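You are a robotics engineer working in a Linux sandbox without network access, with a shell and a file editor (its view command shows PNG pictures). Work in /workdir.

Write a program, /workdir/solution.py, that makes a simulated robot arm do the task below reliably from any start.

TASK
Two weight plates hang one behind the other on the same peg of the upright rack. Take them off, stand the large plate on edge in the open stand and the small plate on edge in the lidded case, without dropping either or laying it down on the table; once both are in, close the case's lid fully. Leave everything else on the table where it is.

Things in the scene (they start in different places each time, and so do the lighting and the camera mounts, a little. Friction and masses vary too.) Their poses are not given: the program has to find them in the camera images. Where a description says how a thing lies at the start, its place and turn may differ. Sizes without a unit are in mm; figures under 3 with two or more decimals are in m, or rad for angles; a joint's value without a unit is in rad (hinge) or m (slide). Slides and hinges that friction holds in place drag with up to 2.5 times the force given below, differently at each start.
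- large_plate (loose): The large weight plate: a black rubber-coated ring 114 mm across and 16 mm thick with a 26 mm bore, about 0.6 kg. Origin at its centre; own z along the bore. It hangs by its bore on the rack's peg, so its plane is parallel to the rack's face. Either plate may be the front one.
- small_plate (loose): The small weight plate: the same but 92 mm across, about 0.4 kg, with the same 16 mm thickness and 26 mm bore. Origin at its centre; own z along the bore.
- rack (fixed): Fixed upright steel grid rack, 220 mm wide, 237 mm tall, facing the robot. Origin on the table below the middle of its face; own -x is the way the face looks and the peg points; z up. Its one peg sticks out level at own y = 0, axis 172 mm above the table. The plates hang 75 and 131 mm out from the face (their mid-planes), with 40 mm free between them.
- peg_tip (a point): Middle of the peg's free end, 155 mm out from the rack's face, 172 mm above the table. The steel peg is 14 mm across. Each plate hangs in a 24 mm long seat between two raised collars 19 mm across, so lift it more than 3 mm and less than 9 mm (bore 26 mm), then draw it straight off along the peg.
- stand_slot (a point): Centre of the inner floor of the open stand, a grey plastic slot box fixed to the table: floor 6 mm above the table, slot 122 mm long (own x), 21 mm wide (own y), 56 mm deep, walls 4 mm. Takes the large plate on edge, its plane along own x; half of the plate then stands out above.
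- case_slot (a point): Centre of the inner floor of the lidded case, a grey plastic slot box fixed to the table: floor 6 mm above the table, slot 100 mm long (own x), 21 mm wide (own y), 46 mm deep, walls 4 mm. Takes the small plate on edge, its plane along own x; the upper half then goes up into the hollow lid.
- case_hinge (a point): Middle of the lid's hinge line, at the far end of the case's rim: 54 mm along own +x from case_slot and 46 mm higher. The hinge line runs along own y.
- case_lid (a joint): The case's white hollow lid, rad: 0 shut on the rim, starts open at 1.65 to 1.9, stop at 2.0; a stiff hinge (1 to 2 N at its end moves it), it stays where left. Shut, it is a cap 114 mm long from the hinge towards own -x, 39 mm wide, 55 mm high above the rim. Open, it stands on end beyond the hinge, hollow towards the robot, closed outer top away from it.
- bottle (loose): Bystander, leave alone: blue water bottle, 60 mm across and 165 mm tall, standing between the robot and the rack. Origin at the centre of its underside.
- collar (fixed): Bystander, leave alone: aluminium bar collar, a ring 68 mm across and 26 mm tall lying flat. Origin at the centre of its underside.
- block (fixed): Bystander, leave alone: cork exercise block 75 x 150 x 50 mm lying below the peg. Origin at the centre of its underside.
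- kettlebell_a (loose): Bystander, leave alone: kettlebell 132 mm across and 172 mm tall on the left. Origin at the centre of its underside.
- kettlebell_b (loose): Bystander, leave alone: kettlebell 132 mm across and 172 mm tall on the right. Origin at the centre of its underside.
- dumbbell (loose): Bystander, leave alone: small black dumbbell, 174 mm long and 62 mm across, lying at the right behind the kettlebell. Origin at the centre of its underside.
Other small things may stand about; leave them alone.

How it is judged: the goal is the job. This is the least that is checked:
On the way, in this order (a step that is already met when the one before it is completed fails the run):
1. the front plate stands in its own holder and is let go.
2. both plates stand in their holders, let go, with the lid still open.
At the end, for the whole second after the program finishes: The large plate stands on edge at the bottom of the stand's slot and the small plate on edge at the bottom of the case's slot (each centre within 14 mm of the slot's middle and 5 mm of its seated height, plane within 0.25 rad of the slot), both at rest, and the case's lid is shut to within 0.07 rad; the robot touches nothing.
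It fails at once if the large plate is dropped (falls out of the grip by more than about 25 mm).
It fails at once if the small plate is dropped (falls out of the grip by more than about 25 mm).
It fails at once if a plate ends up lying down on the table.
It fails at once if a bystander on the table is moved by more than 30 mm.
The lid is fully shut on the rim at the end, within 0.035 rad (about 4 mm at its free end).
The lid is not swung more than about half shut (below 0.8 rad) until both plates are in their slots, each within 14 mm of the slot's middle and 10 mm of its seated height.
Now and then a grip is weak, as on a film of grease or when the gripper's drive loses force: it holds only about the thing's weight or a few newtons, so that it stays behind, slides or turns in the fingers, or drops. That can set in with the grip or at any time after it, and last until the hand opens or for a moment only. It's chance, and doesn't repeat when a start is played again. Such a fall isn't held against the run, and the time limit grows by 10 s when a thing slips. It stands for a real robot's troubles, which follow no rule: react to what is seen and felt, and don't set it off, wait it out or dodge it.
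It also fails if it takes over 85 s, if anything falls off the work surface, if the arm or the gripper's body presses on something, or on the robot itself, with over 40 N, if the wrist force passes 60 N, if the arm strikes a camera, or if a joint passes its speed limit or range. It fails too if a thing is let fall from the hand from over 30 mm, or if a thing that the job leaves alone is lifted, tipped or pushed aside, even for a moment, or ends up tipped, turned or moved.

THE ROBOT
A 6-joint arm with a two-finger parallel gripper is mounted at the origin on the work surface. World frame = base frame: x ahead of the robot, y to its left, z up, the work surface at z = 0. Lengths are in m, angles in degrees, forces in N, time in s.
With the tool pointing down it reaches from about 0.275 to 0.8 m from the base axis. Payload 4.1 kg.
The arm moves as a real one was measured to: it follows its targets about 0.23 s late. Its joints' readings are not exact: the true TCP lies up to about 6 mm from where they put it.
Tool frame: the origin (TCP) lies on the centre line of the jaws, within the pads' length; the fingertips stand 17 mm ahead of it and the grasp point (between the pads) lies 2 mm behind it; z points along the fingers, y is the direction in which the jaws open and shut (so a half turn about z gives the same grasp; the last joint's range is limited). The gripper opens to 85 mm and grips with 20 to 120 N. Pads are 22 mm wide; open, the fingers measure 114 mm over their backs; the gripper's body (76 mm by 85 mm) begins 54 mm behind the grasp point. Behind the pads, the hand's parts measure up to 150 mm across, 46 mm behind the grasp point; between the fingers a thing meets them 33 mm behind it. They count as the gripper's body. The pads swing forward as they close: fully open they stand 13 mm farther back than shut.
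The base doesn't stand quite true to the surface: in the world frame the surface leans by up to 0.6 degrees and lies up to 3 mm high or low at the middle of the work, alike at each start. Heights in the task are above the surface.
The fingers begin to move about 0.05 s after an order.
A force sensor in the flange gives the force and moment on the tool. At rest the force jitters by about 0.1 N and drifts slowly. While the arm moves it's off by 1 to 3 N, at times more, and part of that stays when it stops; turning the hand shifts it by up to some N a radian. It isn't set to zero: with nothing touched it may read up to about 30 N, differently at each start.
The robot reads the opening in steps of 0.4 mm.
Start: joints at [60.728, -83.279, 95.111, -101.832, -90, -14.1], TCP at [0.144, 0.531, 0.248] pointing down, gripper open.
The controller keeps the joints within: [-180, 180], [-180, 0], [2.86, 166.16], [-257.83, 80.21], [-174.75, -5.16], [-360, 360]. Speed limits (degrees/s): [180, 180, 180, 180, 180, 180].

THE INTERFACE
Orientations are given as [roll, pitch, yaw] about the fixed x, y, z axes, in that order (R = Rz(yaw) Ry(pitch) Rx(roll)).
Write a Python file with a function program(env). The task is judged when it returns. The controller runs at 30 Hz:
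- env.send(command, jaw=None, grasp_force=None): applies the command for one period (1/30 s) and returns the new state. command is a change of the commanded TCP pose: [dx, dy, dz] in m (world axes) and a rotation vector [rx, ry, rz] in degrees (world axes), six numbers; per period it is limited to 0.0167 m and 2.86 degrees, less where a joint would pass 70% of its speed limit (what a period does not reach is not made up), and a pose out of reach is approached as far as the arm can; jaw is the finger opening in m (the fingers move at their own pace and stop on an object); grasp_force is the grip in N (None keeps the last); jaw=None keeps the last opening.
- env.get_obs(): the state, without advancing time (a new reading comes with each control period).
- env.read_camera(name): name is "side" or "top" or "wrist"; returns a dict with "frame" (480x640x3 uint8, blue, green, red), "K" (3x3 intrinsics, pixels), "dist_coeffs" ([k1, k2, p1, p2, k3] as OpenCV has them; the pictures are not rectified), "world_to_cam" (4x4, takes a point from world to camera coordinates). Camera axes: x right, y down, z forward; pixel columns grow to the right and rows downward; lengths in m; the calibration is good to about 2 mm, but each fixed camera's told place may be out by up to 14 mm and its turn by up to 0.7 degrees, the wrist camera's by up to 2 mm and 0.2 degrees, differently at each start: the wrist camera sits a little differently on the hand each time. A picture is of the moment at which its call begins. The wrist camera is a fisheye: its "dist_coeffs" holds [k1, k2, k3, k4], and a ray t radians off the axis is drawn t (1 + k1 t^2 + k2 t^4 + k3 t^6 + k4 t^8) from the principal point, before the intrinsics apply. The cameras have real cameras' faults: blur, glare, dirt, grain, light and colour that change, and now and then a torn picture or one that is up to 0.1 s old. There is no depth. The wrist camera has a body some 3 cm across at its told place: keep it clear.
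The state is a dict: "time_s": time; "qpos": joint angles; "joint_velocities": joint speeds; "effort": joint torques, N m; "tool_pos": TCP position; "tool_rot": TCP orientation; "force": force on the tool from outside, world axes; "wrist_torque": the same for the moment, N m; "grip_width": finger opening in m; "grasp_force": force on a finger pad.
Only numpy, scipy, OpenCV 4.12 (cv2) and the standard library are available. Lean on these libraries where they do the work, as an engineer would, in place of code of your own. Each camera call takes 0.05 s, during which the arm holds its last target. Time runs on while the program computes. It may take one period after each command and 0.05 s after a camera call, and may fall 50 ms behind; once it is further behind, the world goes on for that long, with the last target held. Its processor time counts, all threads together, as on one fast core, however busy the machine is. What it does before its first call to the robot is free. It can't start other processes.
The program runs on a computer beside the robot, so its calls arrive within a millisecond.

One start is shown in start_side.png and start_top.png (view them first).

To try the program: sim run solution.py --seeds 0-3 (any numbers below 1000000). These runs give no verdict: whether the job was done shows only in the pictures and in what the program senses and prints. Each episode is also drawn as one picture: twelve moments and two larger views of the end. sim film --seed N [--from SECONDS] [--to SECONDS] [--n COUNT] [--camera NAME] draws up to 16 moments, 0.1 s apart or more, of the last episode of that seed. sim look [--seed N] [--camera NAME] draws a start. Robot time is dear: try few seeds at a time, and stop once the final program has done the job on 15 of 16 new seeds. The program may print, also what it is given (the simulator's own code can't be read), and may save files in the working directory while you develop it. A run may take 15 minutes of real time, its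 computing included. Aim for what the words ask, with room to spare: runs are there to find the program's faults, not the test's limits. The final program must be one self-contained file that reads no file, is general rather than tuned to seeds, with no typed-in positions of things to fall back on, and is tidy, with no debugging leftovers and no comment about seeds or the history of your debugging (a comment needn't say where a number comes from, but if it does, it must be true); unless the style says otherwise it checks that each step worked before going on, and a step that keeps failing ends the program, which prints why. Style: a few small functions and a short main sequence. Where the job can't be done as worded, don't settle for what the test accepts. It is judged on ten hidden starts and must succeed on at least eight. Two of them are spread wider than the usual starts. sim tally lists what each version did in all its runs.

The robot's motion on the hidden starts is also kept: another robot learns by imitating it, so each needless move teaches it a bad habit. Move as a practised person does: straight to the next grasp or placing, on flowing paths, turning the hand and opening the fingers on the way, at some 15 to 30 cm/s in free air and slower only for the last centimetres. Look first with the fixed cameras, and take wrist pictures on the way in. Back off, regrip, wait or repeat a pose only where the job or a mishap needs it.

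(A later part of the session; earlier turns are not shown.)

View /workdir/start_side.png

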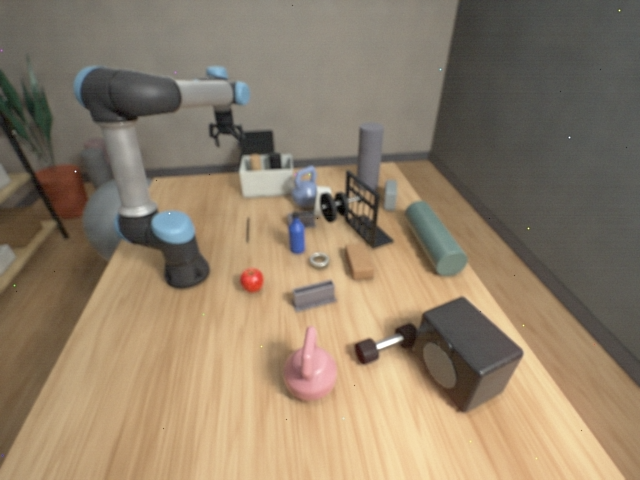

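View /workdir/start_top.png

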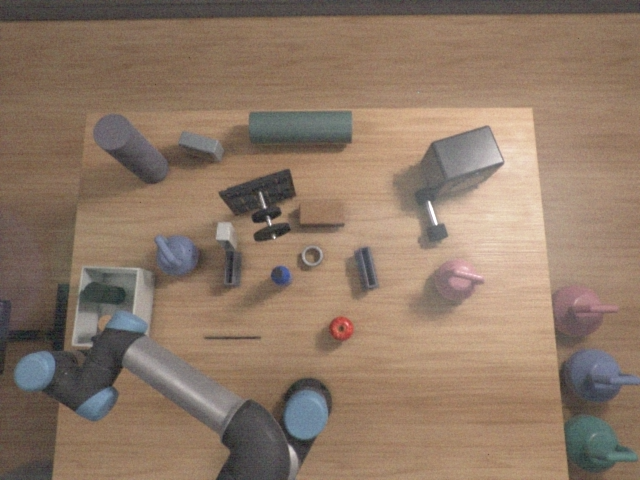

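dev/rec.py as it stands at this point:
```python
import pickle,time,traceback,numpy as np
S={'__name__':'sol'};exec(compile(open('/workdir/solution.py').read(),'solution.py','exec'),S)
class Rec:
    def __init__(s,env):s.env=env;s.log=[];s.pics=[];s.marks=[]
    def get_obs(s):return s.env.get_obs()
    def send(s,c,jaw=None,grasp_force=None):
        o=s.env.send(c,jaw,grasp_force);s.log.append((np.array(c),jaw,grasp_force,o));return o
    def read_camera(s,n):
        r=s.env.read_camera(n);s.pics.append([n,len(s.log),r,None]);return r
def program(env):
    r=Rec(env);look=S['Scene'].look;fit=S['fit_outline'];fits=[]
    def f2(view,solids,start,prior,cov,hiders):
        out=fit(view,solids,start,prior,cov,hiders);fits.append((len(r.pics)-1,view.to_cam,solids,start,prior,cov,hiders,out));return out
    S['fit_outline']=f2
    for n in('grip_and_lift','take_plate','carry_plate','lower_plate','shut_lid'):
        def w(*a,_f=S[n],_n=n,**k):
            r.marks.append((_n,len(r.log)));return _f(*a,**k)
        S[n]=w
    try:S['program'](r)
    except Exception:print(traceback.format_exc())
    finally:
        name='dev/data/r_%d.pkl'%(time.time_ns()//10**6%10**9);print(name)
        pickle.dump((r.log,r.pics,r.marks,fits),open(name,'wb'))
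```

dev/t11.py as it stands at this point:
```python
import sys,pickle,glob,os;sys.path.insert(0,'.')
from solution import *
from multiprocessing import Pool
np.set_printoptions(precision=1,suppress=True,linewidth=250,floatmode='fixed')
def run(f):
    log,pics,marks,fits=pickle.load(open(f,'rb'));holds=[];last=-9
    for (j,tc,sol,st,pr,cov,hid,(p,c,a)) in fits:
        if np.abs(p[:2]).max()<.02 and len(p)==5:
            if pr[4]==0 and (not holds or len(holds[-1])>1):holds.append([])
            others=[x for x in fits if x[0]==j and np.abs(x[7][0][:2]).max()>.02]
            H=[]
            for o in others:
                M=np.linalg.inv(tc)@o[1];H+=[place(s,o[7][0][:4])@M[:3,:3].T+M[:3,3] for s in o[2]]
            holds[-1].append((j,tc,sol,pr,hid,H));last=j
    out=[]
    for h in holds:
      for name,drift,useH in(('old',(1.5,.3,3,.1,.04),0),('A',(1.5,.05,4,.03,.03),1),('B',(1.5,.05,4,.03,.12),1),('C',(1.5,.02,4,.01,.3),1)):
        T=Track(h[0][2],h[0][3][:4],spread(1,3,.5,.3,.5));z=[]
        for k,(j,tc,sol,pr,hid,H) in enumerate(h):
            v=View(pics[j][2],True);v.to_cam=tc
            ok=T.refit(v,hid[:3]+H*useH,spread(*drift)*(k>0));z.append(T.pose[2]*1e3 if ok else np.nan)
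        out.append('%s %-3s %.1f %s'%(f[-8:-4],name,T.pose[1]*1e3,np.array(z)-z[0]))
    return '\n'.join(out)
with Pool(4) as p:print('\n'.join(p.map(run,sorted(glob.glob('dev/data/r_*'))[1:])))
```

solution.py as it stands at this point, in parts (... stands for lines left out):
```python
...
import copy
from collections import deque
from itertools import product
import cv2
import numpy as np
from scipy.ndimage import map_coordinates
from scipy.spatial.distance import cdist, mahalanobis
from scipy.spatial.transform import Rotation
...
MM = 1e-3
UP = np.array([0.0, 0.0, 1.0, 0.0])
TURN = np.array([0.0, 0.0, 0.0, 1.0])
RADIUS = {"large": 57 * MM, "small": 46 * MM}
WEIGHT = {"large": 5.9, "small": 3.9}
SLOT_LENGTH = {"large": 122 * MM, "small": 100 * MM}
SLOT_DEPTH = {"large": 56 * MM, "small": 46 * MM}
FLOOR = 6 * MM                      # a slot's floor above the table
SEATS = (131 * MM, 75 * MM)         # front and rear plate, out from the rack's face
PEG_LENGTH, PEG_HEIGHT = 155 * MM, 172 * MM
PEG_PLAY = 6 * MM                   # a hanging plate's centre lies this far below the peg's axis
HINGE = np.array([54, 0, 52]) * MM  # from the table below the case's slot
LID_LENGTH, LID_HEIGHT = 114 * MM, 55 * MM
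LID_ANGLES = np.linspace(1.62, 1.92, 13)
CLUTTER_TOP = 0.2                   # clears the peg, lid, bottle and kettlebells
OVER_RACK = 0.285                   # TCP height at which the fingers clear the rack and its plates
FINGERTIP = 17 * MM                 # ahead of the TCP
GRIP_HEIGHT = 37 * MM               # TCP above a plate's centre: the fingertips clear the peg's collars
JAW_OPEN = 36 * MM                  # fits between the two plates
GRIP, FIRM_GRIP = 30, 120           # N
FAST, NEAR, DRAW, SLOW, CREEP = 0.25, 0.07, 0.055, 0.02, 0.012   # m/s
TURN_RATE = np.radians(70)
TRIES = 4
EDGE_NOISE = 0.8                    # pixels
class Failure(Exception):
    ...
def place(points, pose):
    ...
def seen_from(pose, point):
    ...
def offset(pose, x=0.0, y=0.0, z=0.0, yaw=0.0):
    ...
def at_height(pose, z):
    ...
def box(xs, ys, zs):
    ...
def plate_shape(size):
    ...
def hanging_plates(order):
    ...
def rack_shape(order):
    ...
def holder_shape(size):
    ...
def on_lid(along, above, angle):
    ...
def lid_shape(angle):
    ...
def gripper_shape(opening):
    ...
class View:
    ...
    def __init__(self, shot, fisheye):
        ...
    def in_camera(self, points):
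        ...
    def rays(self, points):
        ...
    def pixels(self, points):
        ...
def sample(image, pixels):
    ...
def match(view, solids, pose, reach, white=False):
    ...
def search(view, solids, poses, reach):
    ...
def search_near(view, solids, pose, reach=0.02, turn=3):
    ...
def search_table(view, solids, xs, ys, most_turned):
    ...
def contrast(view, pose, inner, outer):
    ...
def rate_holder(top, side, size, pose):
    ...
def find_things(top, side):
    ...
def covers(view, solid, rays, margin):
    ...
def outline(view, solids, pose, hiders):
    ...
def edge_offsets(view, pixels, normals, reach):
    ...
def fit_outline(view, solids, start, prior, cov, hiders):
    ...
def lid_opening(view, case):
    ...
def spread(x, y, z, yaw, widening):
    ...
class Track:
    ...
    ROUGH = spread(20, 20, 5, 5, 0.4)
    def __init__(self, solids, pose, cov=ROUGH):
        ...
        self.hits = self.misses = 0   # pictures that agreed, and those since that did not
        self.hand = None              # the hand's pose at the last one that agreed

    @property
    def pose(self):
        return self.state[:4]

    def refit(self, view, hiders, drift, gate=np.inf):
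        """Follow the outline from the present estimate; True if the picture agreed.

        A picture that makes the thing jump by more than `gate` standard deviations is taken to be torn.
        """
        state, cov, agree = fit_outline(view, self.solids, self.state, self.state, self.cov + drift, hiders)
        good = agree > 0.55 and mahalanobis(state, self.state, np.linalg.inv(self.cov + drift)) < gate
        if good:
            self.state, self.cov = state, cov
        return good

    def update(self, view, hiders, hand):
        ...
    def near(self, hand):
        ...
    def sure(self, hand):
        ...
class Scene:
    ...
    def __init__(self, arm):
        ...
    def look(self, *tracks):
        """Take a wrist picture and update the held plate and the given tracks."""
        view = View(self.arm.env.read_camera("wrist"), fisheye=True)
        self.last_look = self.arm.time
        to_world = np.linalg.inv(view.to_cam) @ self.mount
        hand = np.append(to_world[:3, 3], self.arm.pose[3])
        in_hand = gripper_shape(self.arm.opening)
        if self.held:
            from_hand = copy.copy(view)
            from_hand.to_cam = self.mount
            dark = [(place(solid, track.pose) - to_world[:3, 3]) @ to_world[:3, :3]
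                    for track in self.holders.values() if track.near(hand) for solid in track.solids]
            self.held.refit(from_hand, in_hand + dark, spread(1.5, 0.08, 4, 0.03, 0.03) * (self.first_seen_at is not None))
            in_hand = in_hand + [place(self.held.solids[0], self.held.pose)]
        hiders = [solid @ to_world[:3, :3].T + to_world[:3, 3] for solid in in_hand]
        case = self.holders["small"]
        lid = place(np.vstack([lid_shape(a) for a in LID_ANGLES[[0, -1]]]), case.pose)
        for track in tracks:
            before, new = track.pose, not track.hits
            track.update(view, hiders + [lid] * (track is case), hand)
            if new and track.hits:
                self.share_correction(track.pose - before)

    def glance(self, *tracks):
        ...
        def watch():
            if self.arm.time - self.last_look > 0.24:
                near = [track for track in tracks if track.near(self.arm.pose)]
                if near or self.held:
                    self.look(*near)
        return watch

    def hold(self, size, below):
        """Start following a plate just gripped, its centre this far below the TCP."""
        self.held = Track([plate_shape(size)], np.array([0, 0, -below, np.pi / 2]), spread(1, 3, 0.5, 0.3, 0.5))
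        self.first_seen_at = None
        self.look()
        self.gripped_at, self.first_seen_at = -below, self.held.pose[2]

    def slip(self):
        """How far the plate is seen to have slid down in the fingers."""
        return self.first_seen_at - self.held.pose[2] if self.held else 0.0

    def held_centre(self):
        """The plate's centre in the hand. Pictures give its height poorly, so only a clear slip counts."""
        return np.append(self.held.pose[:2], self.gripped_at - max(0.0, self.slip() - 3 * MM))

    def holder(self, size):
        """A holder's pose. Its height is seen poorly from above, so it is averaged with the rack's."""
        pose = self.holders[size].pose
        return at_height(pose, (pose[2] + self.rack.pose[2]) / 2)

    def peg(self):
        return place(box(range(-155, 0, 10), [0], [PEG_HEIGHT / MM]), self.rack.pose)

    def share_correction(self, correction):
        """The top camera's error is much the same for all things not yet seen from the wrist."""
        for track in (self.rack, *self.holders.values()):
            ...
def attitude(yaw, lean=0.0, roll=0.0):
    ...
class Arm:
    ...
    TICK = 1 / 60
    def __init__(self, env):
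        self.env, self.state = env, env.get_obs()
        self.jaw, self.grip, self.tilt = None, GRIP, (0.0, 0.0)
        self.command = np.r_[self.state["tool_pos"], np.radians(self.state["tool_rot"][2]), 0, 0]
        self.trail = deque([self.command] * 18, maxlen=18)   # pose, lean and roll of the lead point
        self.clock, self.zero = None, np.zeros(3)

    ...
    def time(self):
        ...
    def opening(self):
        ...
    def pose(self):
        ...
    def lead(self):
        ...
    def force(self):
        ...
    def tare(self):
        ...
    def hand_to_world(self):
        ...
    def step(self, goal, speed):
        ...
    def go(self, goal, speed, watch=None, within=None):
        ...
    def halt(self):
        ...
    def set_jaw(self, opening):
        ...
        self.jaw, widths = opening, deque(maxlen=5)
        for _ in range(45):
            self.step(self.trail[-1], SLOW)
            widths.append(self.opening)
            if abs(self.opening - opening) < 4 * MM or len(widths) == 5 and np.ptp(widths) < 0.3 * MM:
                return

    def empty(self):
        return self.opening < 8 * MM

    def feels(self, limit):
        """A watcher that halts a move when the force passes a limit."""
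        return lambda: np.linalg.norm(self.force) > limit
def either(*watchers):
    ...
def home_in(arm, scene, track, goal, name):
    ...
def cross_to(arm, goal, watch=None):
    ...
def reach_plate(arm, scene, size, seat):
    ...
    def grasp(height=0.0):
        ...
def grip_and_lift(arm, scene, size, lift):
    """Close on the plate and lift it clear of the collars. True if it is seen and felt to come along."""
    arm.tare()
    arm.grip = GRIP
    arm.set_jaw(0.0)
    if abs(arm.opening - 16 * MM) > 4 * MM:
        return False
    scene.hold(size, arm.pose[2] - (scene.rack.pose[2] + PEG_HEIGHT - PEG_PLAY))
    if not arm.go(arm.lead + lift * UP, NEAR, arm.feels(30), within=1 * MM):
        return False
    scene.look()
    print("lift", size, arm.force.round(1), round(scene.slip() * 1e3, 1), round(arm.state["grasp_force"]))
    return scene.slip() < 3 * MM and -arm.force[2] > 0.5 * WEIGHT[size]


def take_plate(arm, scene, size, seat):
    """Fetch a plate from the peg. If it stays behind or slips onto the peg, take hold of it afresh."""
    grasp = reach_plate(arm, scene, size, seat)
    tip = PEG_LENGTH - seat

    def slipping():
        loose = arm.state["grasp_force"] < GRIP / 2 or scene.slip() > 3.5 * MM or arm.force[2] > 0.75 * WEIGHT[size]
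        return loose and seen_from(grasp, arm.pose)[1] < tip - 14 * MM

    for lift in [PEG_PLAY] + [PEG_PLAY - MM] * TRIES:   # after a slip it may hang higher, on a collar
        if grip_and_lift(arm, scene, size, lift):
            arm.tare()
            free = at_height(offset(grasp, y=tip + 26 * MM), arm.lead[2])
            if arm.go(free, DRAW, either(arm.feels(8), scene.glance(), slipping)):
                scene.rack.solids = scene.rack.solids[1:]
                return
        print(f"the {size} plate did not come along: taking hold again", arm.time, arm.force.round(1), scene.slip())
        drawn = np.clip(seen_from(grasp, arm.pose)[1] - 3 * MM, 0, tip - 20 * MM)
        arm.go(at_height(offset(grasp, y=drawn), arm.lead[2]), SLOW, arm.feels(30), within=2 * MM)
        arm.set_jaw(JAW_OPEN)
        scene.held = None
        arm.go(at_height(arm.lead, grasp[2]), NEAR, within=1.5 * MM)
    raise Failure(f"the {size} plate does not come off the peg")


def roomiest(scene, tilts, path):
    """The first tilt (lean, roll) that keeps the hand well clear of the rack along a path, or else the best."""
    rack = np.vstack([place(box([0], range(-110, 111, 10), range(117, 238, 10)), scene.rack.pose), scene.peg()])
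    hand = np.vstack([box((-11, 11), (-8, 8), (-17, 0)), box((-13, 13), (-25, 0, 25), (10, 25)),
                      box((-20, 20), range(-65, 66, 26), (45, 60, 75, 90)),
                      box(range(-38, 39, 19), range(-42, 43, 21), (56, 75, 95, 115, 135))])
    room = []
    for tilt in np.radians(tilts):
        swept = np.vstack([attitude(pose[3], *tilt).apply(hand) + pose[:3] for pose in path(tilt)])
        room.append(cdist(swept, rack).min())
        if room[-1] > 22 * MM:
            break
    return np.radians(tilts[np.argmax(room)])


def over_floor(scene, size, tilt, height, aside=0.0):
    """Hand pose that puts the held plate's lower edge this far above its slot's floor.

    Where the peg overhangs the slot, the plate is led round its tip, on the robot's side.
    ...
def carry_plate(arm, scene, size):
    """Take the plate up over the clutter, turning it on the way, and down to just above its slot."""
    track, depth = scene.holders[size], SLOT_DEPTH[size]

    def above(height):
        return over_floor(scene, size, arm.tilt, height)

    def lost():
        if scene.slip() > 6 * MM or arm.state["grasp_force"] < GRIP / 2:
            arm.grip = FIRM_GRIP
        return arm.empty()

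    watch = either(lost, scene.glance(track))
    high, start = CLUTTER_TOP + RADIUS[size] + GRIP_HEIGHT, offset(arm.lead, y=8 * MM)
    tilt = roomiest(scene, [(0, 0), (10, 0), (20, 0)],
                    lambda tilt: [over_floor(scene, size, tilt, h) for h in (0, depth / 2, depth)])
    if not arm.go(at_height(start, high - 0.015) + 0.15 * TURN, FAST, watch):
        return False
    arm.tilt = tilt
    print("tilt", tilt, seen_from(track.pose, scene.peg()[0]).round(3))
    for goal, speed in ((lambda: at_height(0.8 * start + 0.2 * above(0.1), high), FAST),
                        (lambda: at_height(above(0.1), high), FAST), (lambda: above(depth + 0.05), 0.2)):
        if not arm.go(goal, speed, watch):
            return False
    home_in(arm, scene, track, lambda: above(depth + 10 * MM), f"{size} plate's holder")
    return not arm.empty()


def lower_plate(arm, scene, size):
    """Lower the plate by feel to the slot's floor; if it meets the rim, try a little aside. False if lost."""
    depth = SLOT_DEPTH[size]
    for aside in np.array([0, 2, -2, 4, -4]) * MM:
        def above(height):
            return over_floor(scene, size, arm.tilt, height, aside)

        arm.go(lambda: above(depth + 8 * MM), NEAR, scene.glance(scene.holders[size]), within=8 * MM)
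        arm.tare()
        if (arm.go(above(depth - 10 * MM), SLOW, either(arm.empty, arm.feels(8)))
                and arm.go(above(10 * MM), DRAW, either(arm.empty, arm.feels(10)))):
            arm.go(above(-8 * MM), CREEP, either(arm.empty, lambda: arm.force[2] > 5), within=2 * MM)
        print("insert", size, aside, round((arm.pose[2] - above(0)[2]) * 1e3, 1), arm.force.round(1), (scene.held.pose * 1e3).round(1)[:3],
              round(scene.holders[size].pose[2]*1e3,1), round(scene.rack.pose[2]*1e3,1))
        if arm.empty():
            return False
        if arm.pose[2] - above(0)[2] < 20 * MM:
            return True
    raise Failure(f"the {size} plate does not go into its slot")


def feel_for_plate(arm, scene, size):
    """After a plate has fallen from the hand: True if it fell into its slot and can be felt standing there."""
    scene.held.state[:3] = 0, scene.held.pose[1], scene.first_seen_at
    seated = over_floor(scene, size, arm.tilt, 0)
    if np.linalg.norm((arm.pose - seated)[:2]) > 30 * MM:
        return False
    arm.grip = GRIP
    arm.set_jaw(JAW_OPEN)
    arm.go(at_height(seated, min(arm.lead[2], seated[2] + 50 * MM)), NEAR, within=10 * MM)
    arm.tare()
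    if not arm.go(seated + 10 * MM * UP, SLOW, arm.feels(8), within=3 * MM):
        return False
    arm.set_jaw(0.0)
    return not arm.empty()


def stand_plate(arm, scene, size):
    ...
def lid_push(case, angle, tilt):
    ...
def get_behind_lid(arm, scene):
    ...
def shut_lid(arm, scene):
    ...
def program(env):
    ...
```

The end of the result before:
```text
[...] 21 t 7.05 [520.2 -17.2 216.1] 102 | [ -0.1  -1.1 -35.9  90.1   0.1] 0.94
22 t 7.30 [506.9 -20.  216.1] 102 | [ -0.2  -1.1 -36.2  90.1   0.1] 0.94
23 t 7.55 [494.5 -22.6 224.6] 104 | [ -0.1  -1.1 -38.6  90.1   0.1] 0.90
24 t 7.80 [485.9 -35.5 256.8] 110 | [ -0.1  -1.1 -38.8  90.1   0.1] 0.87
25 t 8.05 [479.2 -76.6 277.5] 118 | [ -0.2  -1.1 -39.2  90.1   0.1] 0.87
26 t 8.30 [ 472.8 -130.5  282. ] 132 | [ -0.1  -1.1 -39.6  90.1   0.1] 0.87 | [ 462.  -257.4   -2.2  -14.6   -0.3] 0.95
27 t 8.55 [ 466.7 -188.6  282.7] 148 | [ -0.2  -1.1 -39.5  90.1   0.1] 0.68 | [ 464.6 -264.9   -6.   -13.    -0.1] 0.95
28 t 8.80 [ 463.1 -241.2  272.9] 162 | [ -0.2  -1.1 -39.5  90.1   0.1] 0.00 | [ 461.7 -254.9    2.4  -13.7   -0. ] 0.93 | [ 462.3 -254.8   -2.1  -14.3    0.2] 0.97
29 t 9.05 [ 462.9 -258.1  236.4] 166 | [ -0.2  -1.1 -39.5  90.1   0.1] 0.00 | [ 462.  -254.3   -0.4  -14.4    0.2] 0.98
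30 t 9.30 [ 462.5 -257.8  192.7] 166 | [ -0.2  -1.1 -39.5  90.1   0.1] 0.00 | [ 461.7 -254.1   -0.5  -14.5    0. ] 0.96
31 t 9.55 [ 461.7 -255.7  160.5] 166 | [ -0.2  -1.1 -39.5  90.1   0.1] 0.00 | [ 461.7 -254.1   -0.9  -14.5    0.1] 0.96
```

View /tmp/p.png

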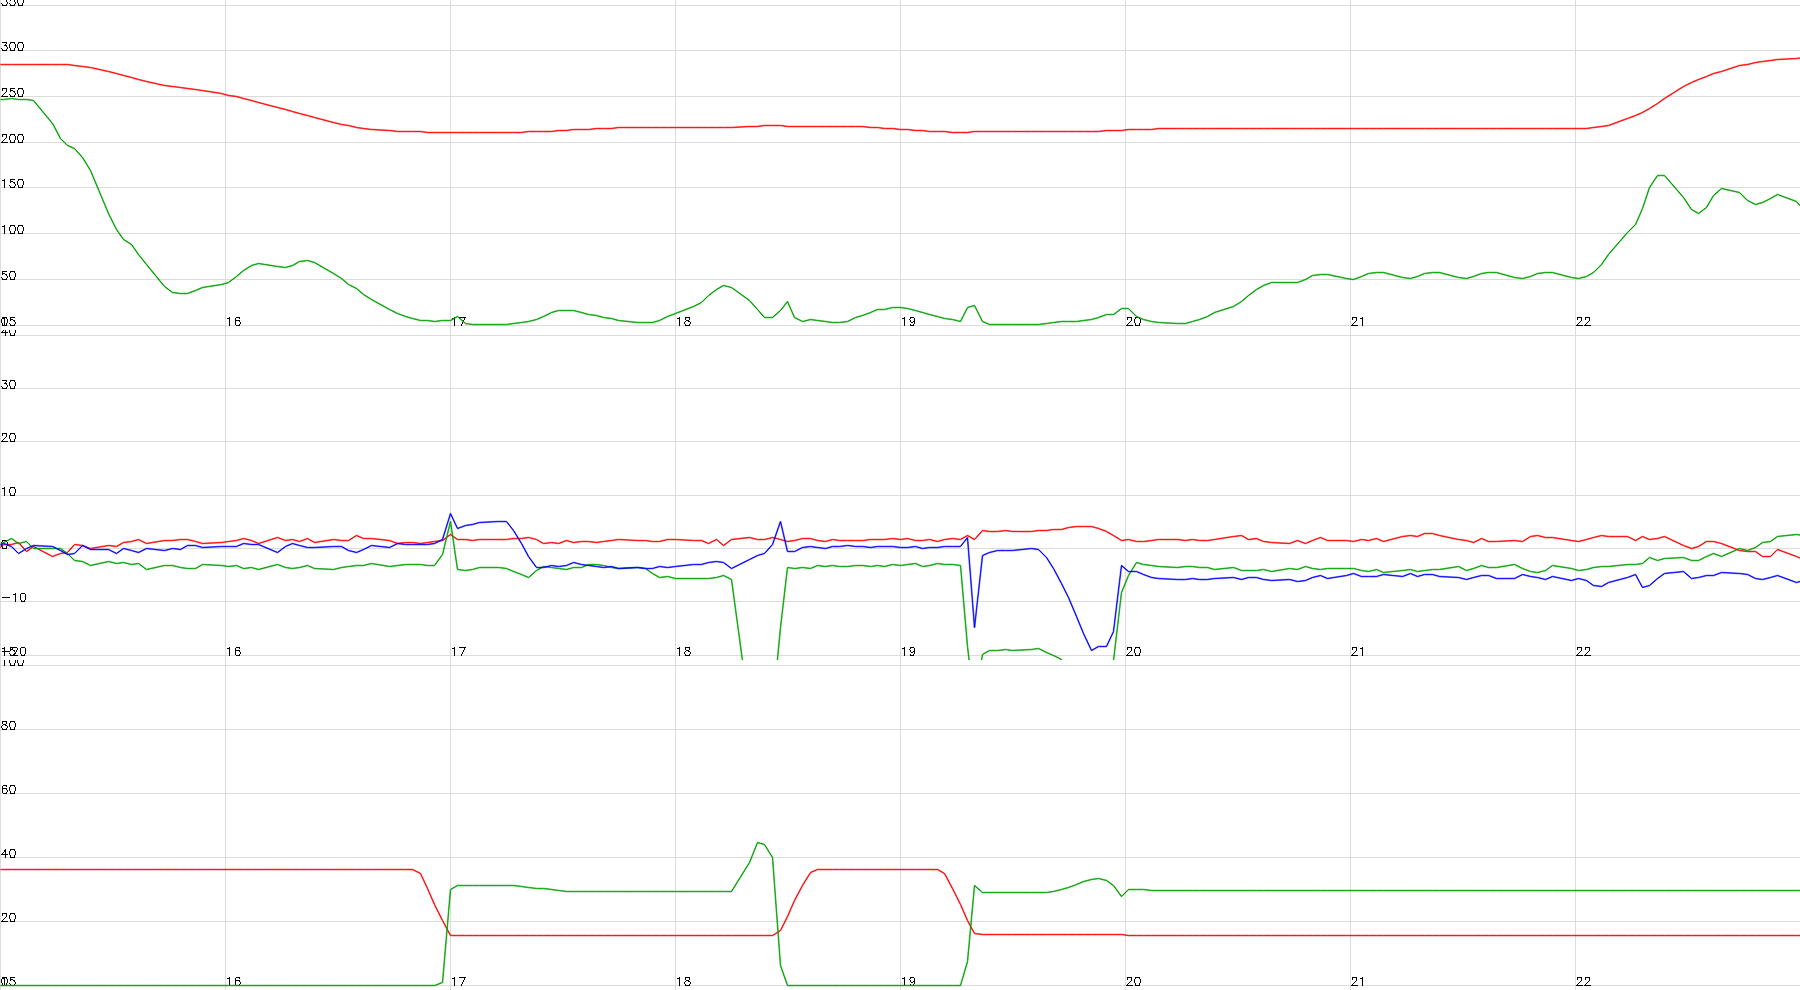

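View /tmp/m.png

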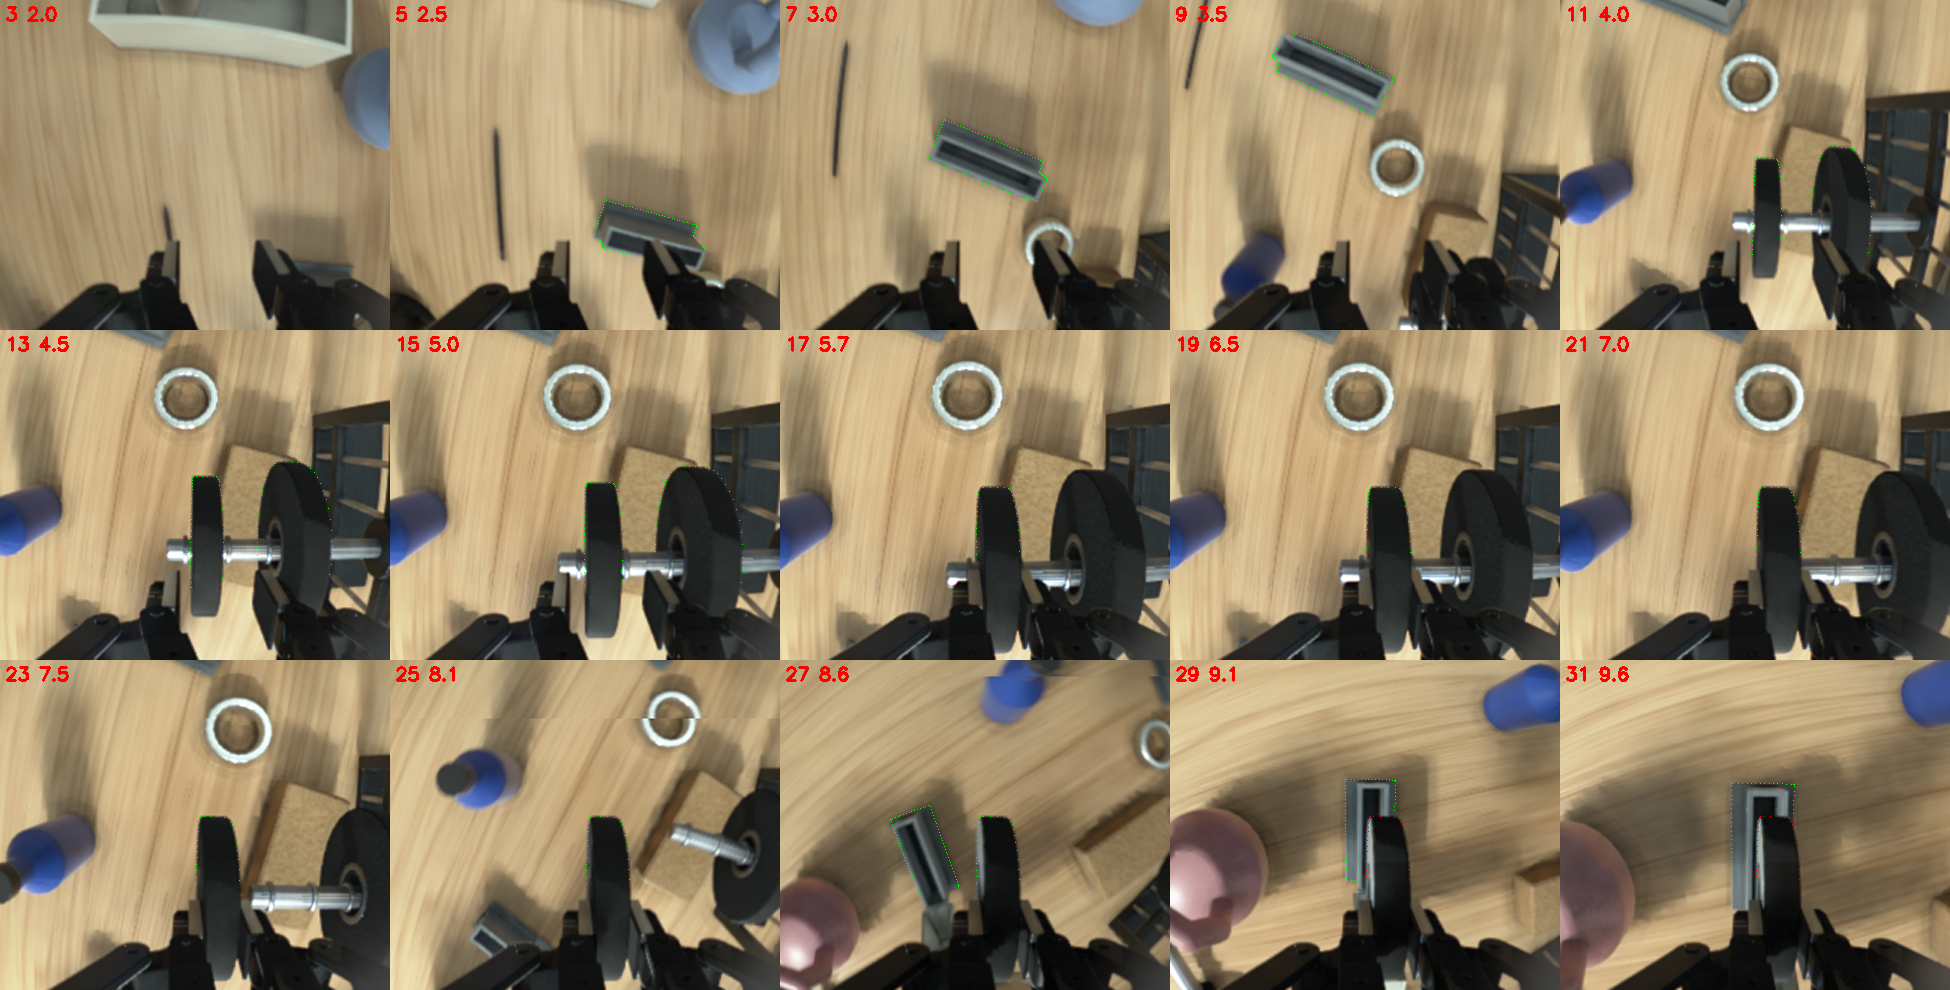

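```bash
cd /workdir; python3 - <<'E'
s=open('dev/t11.py').read()
s=s.replace("(('old',(1.5,.3,3,.1,.04),0),('A',(1.5,.05,4,.03,.03),1),('B',(1.5,.05,4,.03,.12),1),('C',(1.5,.02,4,.01,.3),1))","(('A',(1.5,.05,12,.03,.03),1),('B',(.5,.03,12,.01,.02),1))")
s=s.replace("    return '\\n'.join(out)","""    for (n,a),(m,b) in zip(marks,marks[1:]):
        if n=='carry_plate':g=[l[3]['grasp_force'] for l in log[a:b]];out.append('     grip %.1f %.1f'%(min(g),max(g)))
    return '\\n'.join(out)""").replace("[1:])))","[5:])))")
open('dev/t11.py','w').write(s)
E
python3 dev/t11.py
```

```text
0326 A   -1.5 [ 0.0  0.3  0.3 -0.1 -0.4 -0.2 -0.0  0.0  0.0  0.3  0.2  0.3  0.7  nan  nan  nan]
0326 B   -1.5 [ 0.0  0.3  0.3 -0.2 -0.5 -0.3 -0.1 -0.1 -0.1  0.2  0.1  0.1  0.6  nan  nan  nan]
0326 A   -1.5 [ 0.0 -0.1 -0.1 -0.3 -0.2 -0.3 -0.3 -0.4 -0.3 -0.3 -0.2 -0.1  0.3  0.4 -0.3  1.7  nan  nan  nan  nan]
0326 B   -1.5 [ 0.0 -0.1 -0.1 -0.3 -0.2 -0.3 -0.3 -0.4 -0.4 -0.4 -0.3 -0.2  0.1  0.3 -0.4  1.4  nan  nan  nan  nan]
     grip 44.8 44.9
     grip 43.8 43.9
3367 A   -1.9 [0.0 0.5 0.6 0.4 0.2 0.4 0.2 0.5 nan 0.3 0.8 nan nan nan nan nan]
3367 B   -2.0 [0.0 0.5 0.6 0.4 0.1 0.4 0.1 0.4 nan 0.3 0.8 nan nan nan nan nan]
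3367 A   -2.2 [ 0.0  0.3  0.4  0.1  0.1  0.2 -0.0  0.3  0.2  0.0  0.6  0.5 -0.1  0.3  0.0  0.1  nan  nan  nan  nan]
3367 B   -2.2 [ 0.0  0.2  0.4  0.1  0.0  0.1 -0.1  0.3  0.2 -0.1  0.4  0.3 -0.3  0.2 -0.1 -0.0  nan  nan  nan  nan]
     grip 30.0 30.1
     grip 30.1 30.2
7803 A   -1.0 [ 0.0 -0.6 -0.5 -1.3  nan  nan  nan -1.0  1.4  0.6  0.5  0.4 -0.3  0.9  nan  nan  nan]
7803 B   -1.0 [ 0.0 -0.3 -0.1 -0.9  nan  nan  nan -0.9  2.1  0.9  0.8  0.7  0.1  1.0  nan  nan  nan]
7803 A   -1.4 [ 0.0  0.5  0.6  0.5  0.4  0.3  0.9  1.0  1.5  1.2  0.9  0.7  0.6  0.7  0.2 -0.7 -0.7 -0.3  nan  nan  nan]
7803 B   -1.4 [ 0.0  0.5  0.6  0.5  0.5  0.4  0.9  1.0  1.5  1.2  1.0  0.7  0.6  0.8  0.3 -0.6 -0.7 -0.2  nan  nan  nan]
     grip 29.2 29.4
     grip 30.2 30.3
0430 A   -1.4 [ 0.0  0.5  0.5  0.3  0.4  0.0  0.5  0.6  0.5 -0.0  0.3  0.3  0.3  0.2  0.3  nan  nan  nan]
0430 B   -1.4 [ 0.0  0.5  0.4  0.3  0.3 -0.1  0.3  0.4  0.4  0.2  0.1  0.1  0.2  0.1  0.2  nan  nan  nan]
0430 A   -1.0 [nan nan nan nan nan nan nan nan nan nan nan nan nan nan nan nan nan nan nan]
0430 B   -1.1 [nan nan nan nan nan nan nan nan nan nan nan nan nan nan nan nan nan nan nan]
     grip 29.3 29.4
     grip 29.7 29.7
7101 A   -1.9 [ 0.0  0.3 -2.5]
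7101 B   -1.9 [ 0.0  0.3 -2.4]
7101 A   -2.8 [ 0.0 -0.9 -1.0 -1.2 -1.3 -1.2 -0.9 -1.1 -1.5 -1.6 -1.7 -2.0 -2.1 -2.4  nan  nan  nan  nan]
7101 B   -2.8 [ 0.0 -1.0 -1.0 -1.2 -1.2 -1.2 -0.9 -1.0 -1.4 -1.6 -1.6 -2.0 -2.0 -2.4  nan  nan  nan  nan]
7101 A   -2.3 [ 0.0  0.3  0.3  0.2  0.0  1.0  0.7  0.6  0.2 -0.2 -0.1 -0.3 -0.4 -0.4 -0.5  nan  nan  nan  nan  nan]
7101 B   -2.2 [ 0.0  0.3  0.3  0.2 -0.0  1.1  1.0  0.9  0.6  0.3  0.4  0.3  0.3  0.4  0.2  nan  nan  nan  nan  nan]
     grip 30.8 30.9
     grip 30.3 30.4
4445 A   -1.9 [0.0 0.5 0.5 0.4 0.1 0.3 0.3 0.1 0.3 0.1 0.3 0.5 nan nan nan nan]
4445 B   -1.9 [ 0.0  0.6  0.5  0.4  0.0  0.3  0.2 -0.0  0.1 -0.0  0.1  0.3  nan  nan  nan  nan]
4445 A   -2.2 [ 0.0  0.1  0.2 -0.0  0.0  0.0 -0.1  0.0 -0.1 -0.2  0.1  0.2  0.4  0.1  0.8  nan  nan  nan  nan  nan]
4445 B   -2.2 [ 0.0  0.1  0.1 -0.0 -0.0 -0.0 -0.1 -0.1 -0.1 -0.3 -0.0  0.1  0.3 -0.0  0.6  nan  nan  nan  nan  nan]
     grip 30.0 30.1
     grip 30.2 30.3
2427 A   -1.0 [ 0.0  2.2  1.9  1.7  1.8  1.5 -1.2 -1.1 -1.5 -2.0 -1.8  nan  nan  nan  nan]
2427 B   -1.0 [ 0.0  2.2  2.0  1.8  1.9  1.7 -0.9 -1.0 -1.4 -1.9 -1.7  nan  nan  nan  nan]
2427 A   -0.6 [ 0.0  0.0  0.1 -0.2 -0.1 -0.4 -0.2 -0.1  0.1 -0.0 -0.4 -0.3 -0.3 -0.1  0.7  nan  nan  nan  nan]
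2427 B   -0.7 [ 0.0  0.0  0.1 -0.2 -0.1 -0.4 -0.2 -0.1  0.2  0.1 -0.3 -0.3 -0.3 -0.1  0.6  nan  nan  nan  nan]
     grip 29.3 29.8
     grip 29.3 29.4
3038 A   -0.7 [ 0.0  0.4  0.3  0.2  0.2 -0.1  0.1 -0.0  0.6  0.3 -0.1 -0.6 -0.9 -1.0  nan  nan  nan]
3038 B   -0.7 [ 0.0  0.4  0.3  0.2  0.2 -0.1  0.1 -0.1  0.6  0.2 -0.2 -0.7 -1.0 -1.1  nan  nan  nan]
3038 A   -0.6 [ 0.0  0.5  0.5  0.2 -0.1 -0.3  0.0  0.2 -0.1  0.1  0.1  0.4  0.5  0.2 -0.4 -0.4  0.3  nan  nan  nan  nan  nan]
3038 B   -0.6 [ 0.0  0.5  0.5  0.2 -0.1 -0.3 -0.0  0.2 -0.1  0.1  0.1  0.4  0.5  0.3 -0.3 -0.5  0.5  nan  nan  nan  nan  nan]
     grip 29.7 29.9
     grip 30.4 30.5
4977 A   -1.8 [ 0.0  0.4  0.7  0.3  0.1  0.7  1.4  0.9 -0.3 -0.4 -0.4 -1.1  nan  nan  nan  nan]
4977 B   -1.8 [ 0.0  0.3  0.7  0.3  0.0  0.6  1.4  0.9 -0.3 -0.4 -0.3 -0.8  nan  nan  nan  nan]
4977 A   -2.2 [ 0.0  0.6  0.2  0.5 -0.1 -0.1  0.3  0.1  0.2  0.2  1.2  1.2  0.9  0.2 -0.3  0.7  nan  nan  nan  nan]
4977 B   -2.2 [ 0.0  0.6  0.2  0.5 -0.2 -0.1  0.3  0.1  0.1  0.2  1.0  1.1  0.8  0.1 -0.4  0.4  nan  nan  nan  nan]
     grip 30.4 30.5
     grip 30.1 30.2
1816 A   -1.6 [ 0.0  0.5  0.6  0.2  0.4  0.4  0.5  0.5  0.5  0.4  0.0 -0.0  0.6  nan  nan  nan  nan]
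1816 B   -1.6 [ 0.0  0.5  0.6  0.2  0.4  0.4  0.5  0.5  0.5  0.3 -0.2 -0.3  0.4  nan  nan  nan  nan]
1816 A   -2.1 [ 0.0 -2.5 -3.2 -3.8]
1816 B   -2.1 [ 0.0 -2.5 -3.1 -3.7]
1816 A   -3.7 [ 0.0  nan  nan  nan  nan  nan  nan  nan  nan  nan  nan  nan  nan  nan  nan -5.5 -5.7 -5.5 -5.1  nan  nan  nan]
1816 B   -3.7 [ 0.0  nan  nan  nan  nan  nan  nan  nan  nan  nan  nan  nan  nan  nan  nan -5.5 -5.8 -5.5 -5.2  nan  nan  nan]
     grip 30.3 30.4
     grip 29.6 29.7
```

```bash
cd /workdir; python3 - <<'E'
s=open('solution.py').read()
def rep(a,b,n=1):
    global s
    assert s.count(a)==n,(s.count(a),a)
    s=s.replace(a,b)
def between(a,b,new):
    global s
    i=s.index(a);j=s.index(b,i) if b else len(s);s=s[:i]+new+s[j:]
rep("def refit(self, view, hiders, drift, gate=np.inf):","def refit(self, view, hiders, drift, least=0.55, gate=np.inf):")
rep("good = agree > 0.55 and","good = agree > least and")
between("        if self.held:\n            from_hand","        hiders = [solid @",'''        if self.held:
            dark = [(place(solid, track.pose) - to_world[:3, 3]) @ to_world[:3, :3]
                    for track in self.holders.values() if track.near(hand) for solid in track.solids]
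            self.follow_held(view, in_hand + dark)
            in_hand = in_hand + [place(self.held.solids[0], self.held.pose)]
''')
between("    def hold(self","    def held_centre",'''    def hold(self, size, below):
        """Start following a plate just gripped, its centre this far below the TCP."""
        self.held = Track([plate_shape(size)], np.array([0, 0, -below, np.pi / 2]), spread(1, 3, 0.5, 0.3, 0.5))
        self.gripped_at, self.first_seen_at = -below, None
        self.look()

    def follow_held(self, view, hiders):
        """Refit the held plate. It can slide along the pads but not across them."""
        view = copy.copy(view)
        view.to_cam = self.mount
        drift = 0 if self.first_seen_at is None else spread(1.5, 0.05, 8, 0.03, 0.03)
        if not self.held.refit(view, hiders, drift, least=0.65):
            self.held.cov = self.held.cov + spread(0, 0.3, 0, 0.1, 0.1)
        elif self.first_seen_at is None:
            self.first_seen_at = self.held.pose[2]

    def slip(self):
        """How far the plate is seen to have slid down in the fingers."""
        return 0.0 if self.first_seen_at is None else self.first_seen_at - self.held.pose[2]

''')
rep("max(0.0, self.slip() - 3 * MM)","max(0.0, self.slip() - 1.5 * MM)")
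rep("scene.slip() < 3 * MM and","scene.slip() < 1.8 * MM and")
rep("self.clock, self.zero = None, np.zeros(3)","self.clock, self.zero, self.steady_pinch = None, np.zeros(3), 0.0")
rep('''    def empty(self):''','''    def pinch_changed(self):
        """The force on the pads stays very steady as long as nothing moves between them."""
        return abs(self.state["grasp_force"] - self.steady_pinch) > 0.8

    def empty(self):''')
between("def take_plate","def roomiest",'''def take_plate(arm, scene, size, seat):
    """Fetch a plate from the peg. If it stays behind or slips onto the peg, take hold of it afresh."""
    grasp = reach_plate(arm, scene, size, seat)
    tip = PEG_LENGTH - seat

    def behind_last_collar():
        return seen_from(grasp, arm.pose)[1] < tip - 19 * MM

    def slipping():
        return behind_last_collar() and (arm.pinch_changed() or scene.slip() > 2.5 * MM)

    def safe_to_let_go():
        return behind_last_collar() and np.linalg.norm(arm.force[:2]) < 4

    for lift in [PEG_PLAY] + [PEG_PLAY - MM] * TRIES:   # after a slip it may hang higher, on a collar
        if grip_and_lift(arm, scene, size, lift):
            arm.tare()
            arm.steady_pinch = arm.state["grasp_force"]
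            free = at_height(offset(grasp, y=tip + 26 * MM), arm.lead[2])
            if arm.go(free, DRAW, either(arm.feels(8), scene.glance(), slipping)):
                scene.rack.solids = scene.rack.solids[1:]
                return
        print(f"the {size} plate did not come along: taking hold again", arm.time, arm.force.round(1), scene.slip(), arm.pinch_changed())
        arm.go(at_height(grasp, arm.lead[2]), SLOW, either(safe_to_let_go, arm.feels(40)), within=1 * MM)
        arm.set_jaw(JAW_OPEN)
        scene.held = None
        arm.go(at_height(arm.lead, grasp[2]), NEAR, within=1.5 * MM)
    raise Failure(f"the {size} plate does not come off the peg")


def lost(arm, scene):
    """Squeeze harder if the plate is seen or felt to move in the fingers. True if it has gone."""
    if arm.grip < FIRM_GRIP and (arm.pinch_changed() or scene.slip() > 4 * MM):
        print("the plate is slipping: gripping harder", arm.time, scene.slip(), arm.state["grasp_force"])
        arm.grip = FIRM_GRIP
    return arm.empty()


''')
between("    def lost():","    high, start","    watch = either(lambda: lost(arm, scene), scene.glance(track))\n")
rep("    return not arm.empty()\n\n\ndef lower_plate","    return not lost(arm, scene)\n\n\ndef lower_plate")
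between("        if (arm.go(above(depth - 10",'        print("insert"','''        entered = arm.go(above(depth - 10 * MM), SLOW, either(arm.feels(8), lambda: lost(arm, scene)))
        slid = arm.grip == FIRM_GRIP   # then the floor may come early
        if entered and arm.go(above(12 * MM), SLOW if slid else DRAW, either(arm.empty, arm.feels(10))):
            arm.go(above(-8 * MM), CREEP, either(arm.empty, lambda: arm.force[2] > 5), within=2 * MM)
''')
rep("        if arm.pose[2] - above(0)[2] < 20 * MM:","        if arm.pose[2] - above(0)[2] < (depth - 15 * MM if slid else 20 * MM):")
rep("    scene.held.state[:3] = 0, scene.held.pose[1], scene.first_seen_at\n","    scene.held.state[0], scene.first_seen_at = 0.0, None\n")
open('solution.py','w').write(s)
E
sim run dev/rec.py --seeds 200-207 | grep -v "tilt \[0. 0.\]\|drawn\|printed"
```

```text
seed 200: ran (34.09 s, 0.84 s of it while the program computed)
  peaks (forces smoothed over 0.04 s; joint_speed as a share of its limit): {'wrist_N': 25.12, 'joint_speed': 0.55}
    lift small [-0.4  0.5 -3.5] 0.1 30
    insert small 0.0 0.2 [-4.7 -1.4 18.4] [ -0.   -0.7 -35.9] -0.4 6.0
    lift large [ 0.   0.1 -6.1] -0.4 29
    insert large 0.0 0.5 [-6.   4.2 23.6] [ -0.9  -0.9 -37.5] 2.2 5.8
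    lid 1.92 [0. 0.]
    shut 0.5 [-11.4  -3.3  18.5]
    done: both plates stand in their holders and the lid is shut
    dev/data/r_227209626.pkl
seed 201: ran (38.11 s, 0.89 s of it while the program computed)
  peaks (forces smoothed over 0.04 s; joint_speed as a share of its limit): {'wrist_N': 24.36, 'joint_speed': 0.48}
    lift small [ 0.6  0.7 -1.3] 3.2 16
    the small plate did not come along: taking hold again 6.1167 [ 0.6  0.7 -1.3] 0.0031794399546481097 True
    lift small [-0.1  0.2 -4.6] 0.1 31
    insert small 0.0 1.6 [-2.1  3.5 15.1] [ -0.6  -1.7 -38.6] 3.1 6.8
    lift large [ 0.1  0.2 -6.9] 0.1 30
    insert large 0.0 0.1 [-6.3 -1.1 23.4] [ -0.8  -0.9 -37.4] -2.6 7.3
    lid 1.82 [0. 0.]
    shut 1.2 [-8.2  7.7 19.2]
    done: both plates stand in their holders and the lid is shut
    dev/data/r_227215259.pkl
seed 202: ran (33.95 s, 0.75 s of it while the program computed)
  peaks (forces smoothed over 0.04 s; joint_speed as a share of its limit): {'wrist_N': 22.1, 'joint_speed': 0.55}
    lift large [ 0.5 -0.2 -7.7] -0.2 29
    insert large 0.0 0.7 [-3.1  4.8 18.4] [ -0.8  -0.4 -37.1] 5.5 7.3
    lift small [-0.3  0.9 -5.2] 0.2 30
    insert small 0.0 0.2 [-5.  -1.8 17.4] [ -0.9  -0.4 -37.4] -0.1 7.6
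    lid 1.87 [0. 0.]
    shut 0.1 [-11.6  -0.9  16.6]
    done: both plates stand in their holders and the lid is shut
    dev/data/r_227210863.pkl
seed 203: ran (39.35 s, 0.92 s of it while the program computed)
  peaks (forces smoothed over 0.04 s; joint_speed as a share of its limit): {'wrist_N': 18.65, 'joint_speed': 0.56}
    lift small [ 0.3  0.  -5. ] -0.2 30
    insert small 0.0 1.5 [-2.6 -1.2 13. ] [ -1.   -1.5 -37.4] -2.5 5.6
    lift large [-0.1  0.1 -7.1] -0.2 30
    the large plate did not come along: taking hold again 17.9 [ 1.  -0.2  2.6] 0.003594840076955867 False
    lift large [ 0.7 -0.6 -2.7] 2.8 29
    the large plate did not come along: taking hold again 19.5833 [ 0.7 -0.6 -2.7] 0.002799541238608795 False
    lift large [-0.2 -0.7 -6.5] -0.2 30
    insert large 0.0 3.4 [-2.5  3.3 14.6] [ -1.   -2.1 -38.6] -1.5 5.3
    lid 1.92 [0. 0.]
    shut 2.6 [-8.9 -3.5 14.5]
    done: both plates stand in their holders and the lid is shut
    dev/data/r_227222855.pkl
seed 204: ran (34.31 s, 0.82 s of it while the program computed)
  peaks (forces smoothed over 0.04 s; joint_speed as a share of its limit): {'wrist_N': 26.36, 'joint_speed': 0.58}
    lift large [ 0.7  0.7 -5.9] -0.3 29
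    insert large 0.0 -1.1 [-3.7  5.4 23.4] [ -1.1  -0.7 -38.1] 6.1 6.7
    lift small [-0.2 -0.2 -5.3] -0.3 30
    the plate is slipping: gripping harder 23.3417 -8.214669789219364e-05 32.50495735555887
    insert small 0.0 7.2 [-3.5 -0.8 15.2] [ -1.   -0.8 -37.4] -0.6 6.7
    lid 1.745 [0. 0.]
    shut -0.4 [-12.3  -2.   19.1]
    done: both plates stand in their holders and the lid is shut
    dev/data/r_227259472.pkl
seed 205: ran (36.36 s, 0.72 s of it while the program computed)
  peaks (forces smoothed over 0.04 s; joint_speed as a share of its limit): {'wrist_N': 23.49, 'joint_speed': 0.46}
    lift large [-0.4  0.  -6.4] -0.1 29
    the plate is slipping: gripping harder 7.5917 0.00044636868839441346 32.774713423568755
    insert large 0.0 3.2 [-4.4  2.3 16.7] [ -0.3  -0.7 -40.7] 3.7 8.9
    lift small [-0.5 -0.7 -2.7] 3.5 23
    the small plate did not come along: taking hold again 18.475 [-0.5 -0.7 -2.7] 0.003470399064682661 True
    lift small [ 0.7 -0.  -3.2] 0.0 31
    insert small 0.0 -0.7 [-3.5 -1.8 15. ] [ -0.4  -1.1 -39.4] 0.0 9.0
    lid 1.87 [0. 0.]
    shut -0.7 [-12.1  -4.   18.4]
    done: both plates stand in their holders and the lid is shut
    dev/data/r_227265732.pkl
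seed 206: ran (36.69 s, 0.74 s of it while the program computed)
  peaks (forces smoothed over 0.04 s; joint_speed as a share of its limit): {'wrist_N': 20.57, 'joint_speed': 0.46}
    lift large [ 0.6 -0.2 -3. ] 2.3 29
    the large plate did not come along: taking hold again 6.6583 [ 0.6 -0.2 -3. ] 0.002326693945061742 True
    lift large [ 0.3 -0.9 -6.6] -0.4 30
    the plate is slipping: gripping harder 9.925 -3.876963188596122e-05 35.10487503837794
    insert large 0.0 -1.5 [-4.6  3.2 21.1] [ -0.1  -1.8 -44.2] 7.1 7.2
    lift small [ 0.1  0.2 -4.4] -0.5 31
    insert small 0.0 -1.9 [-3.9 -1.9 16.5] [ -0.7  -1.2 -36.8] 0.9 7.2
    lid 1.87 [0. 0.]
    shut -0.8 [-9.1 -1.9 17.2]
    done: both plates stand in their holders and the lid is shut
    dev/data/r_227269991.pkl
seed 207: ran (33.93 s, 0.76 s of it while the program computed)
  peaks (forces smoothed over 0.04 s; joint_speed as a share of its limit): {'wrist_N': 22.25, 'joint_speed': 0.56}
    lift large [-0.3 -0.4 -5.7] -0.4 30
    insert large 0.0 1.1 [-3.2  3.4 15. ] [ -0.6  -0.4 -38. ] 4.2 7.8
    lift small [-0.5  0.7 -4.2] 0.0 30
    insert small 0.0 -1.5 [-3.9 -2.  15.6] [ -0.9  -0.4 -38.1] 1.5 7.5
    lid 1.92 [0. 0.]
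    shut -0.9 [-11.2  -1.3  17.2]
    done: both plates stand in their holders and the lid is shut
    dev/data/r_227269646.pkl
8 run
```

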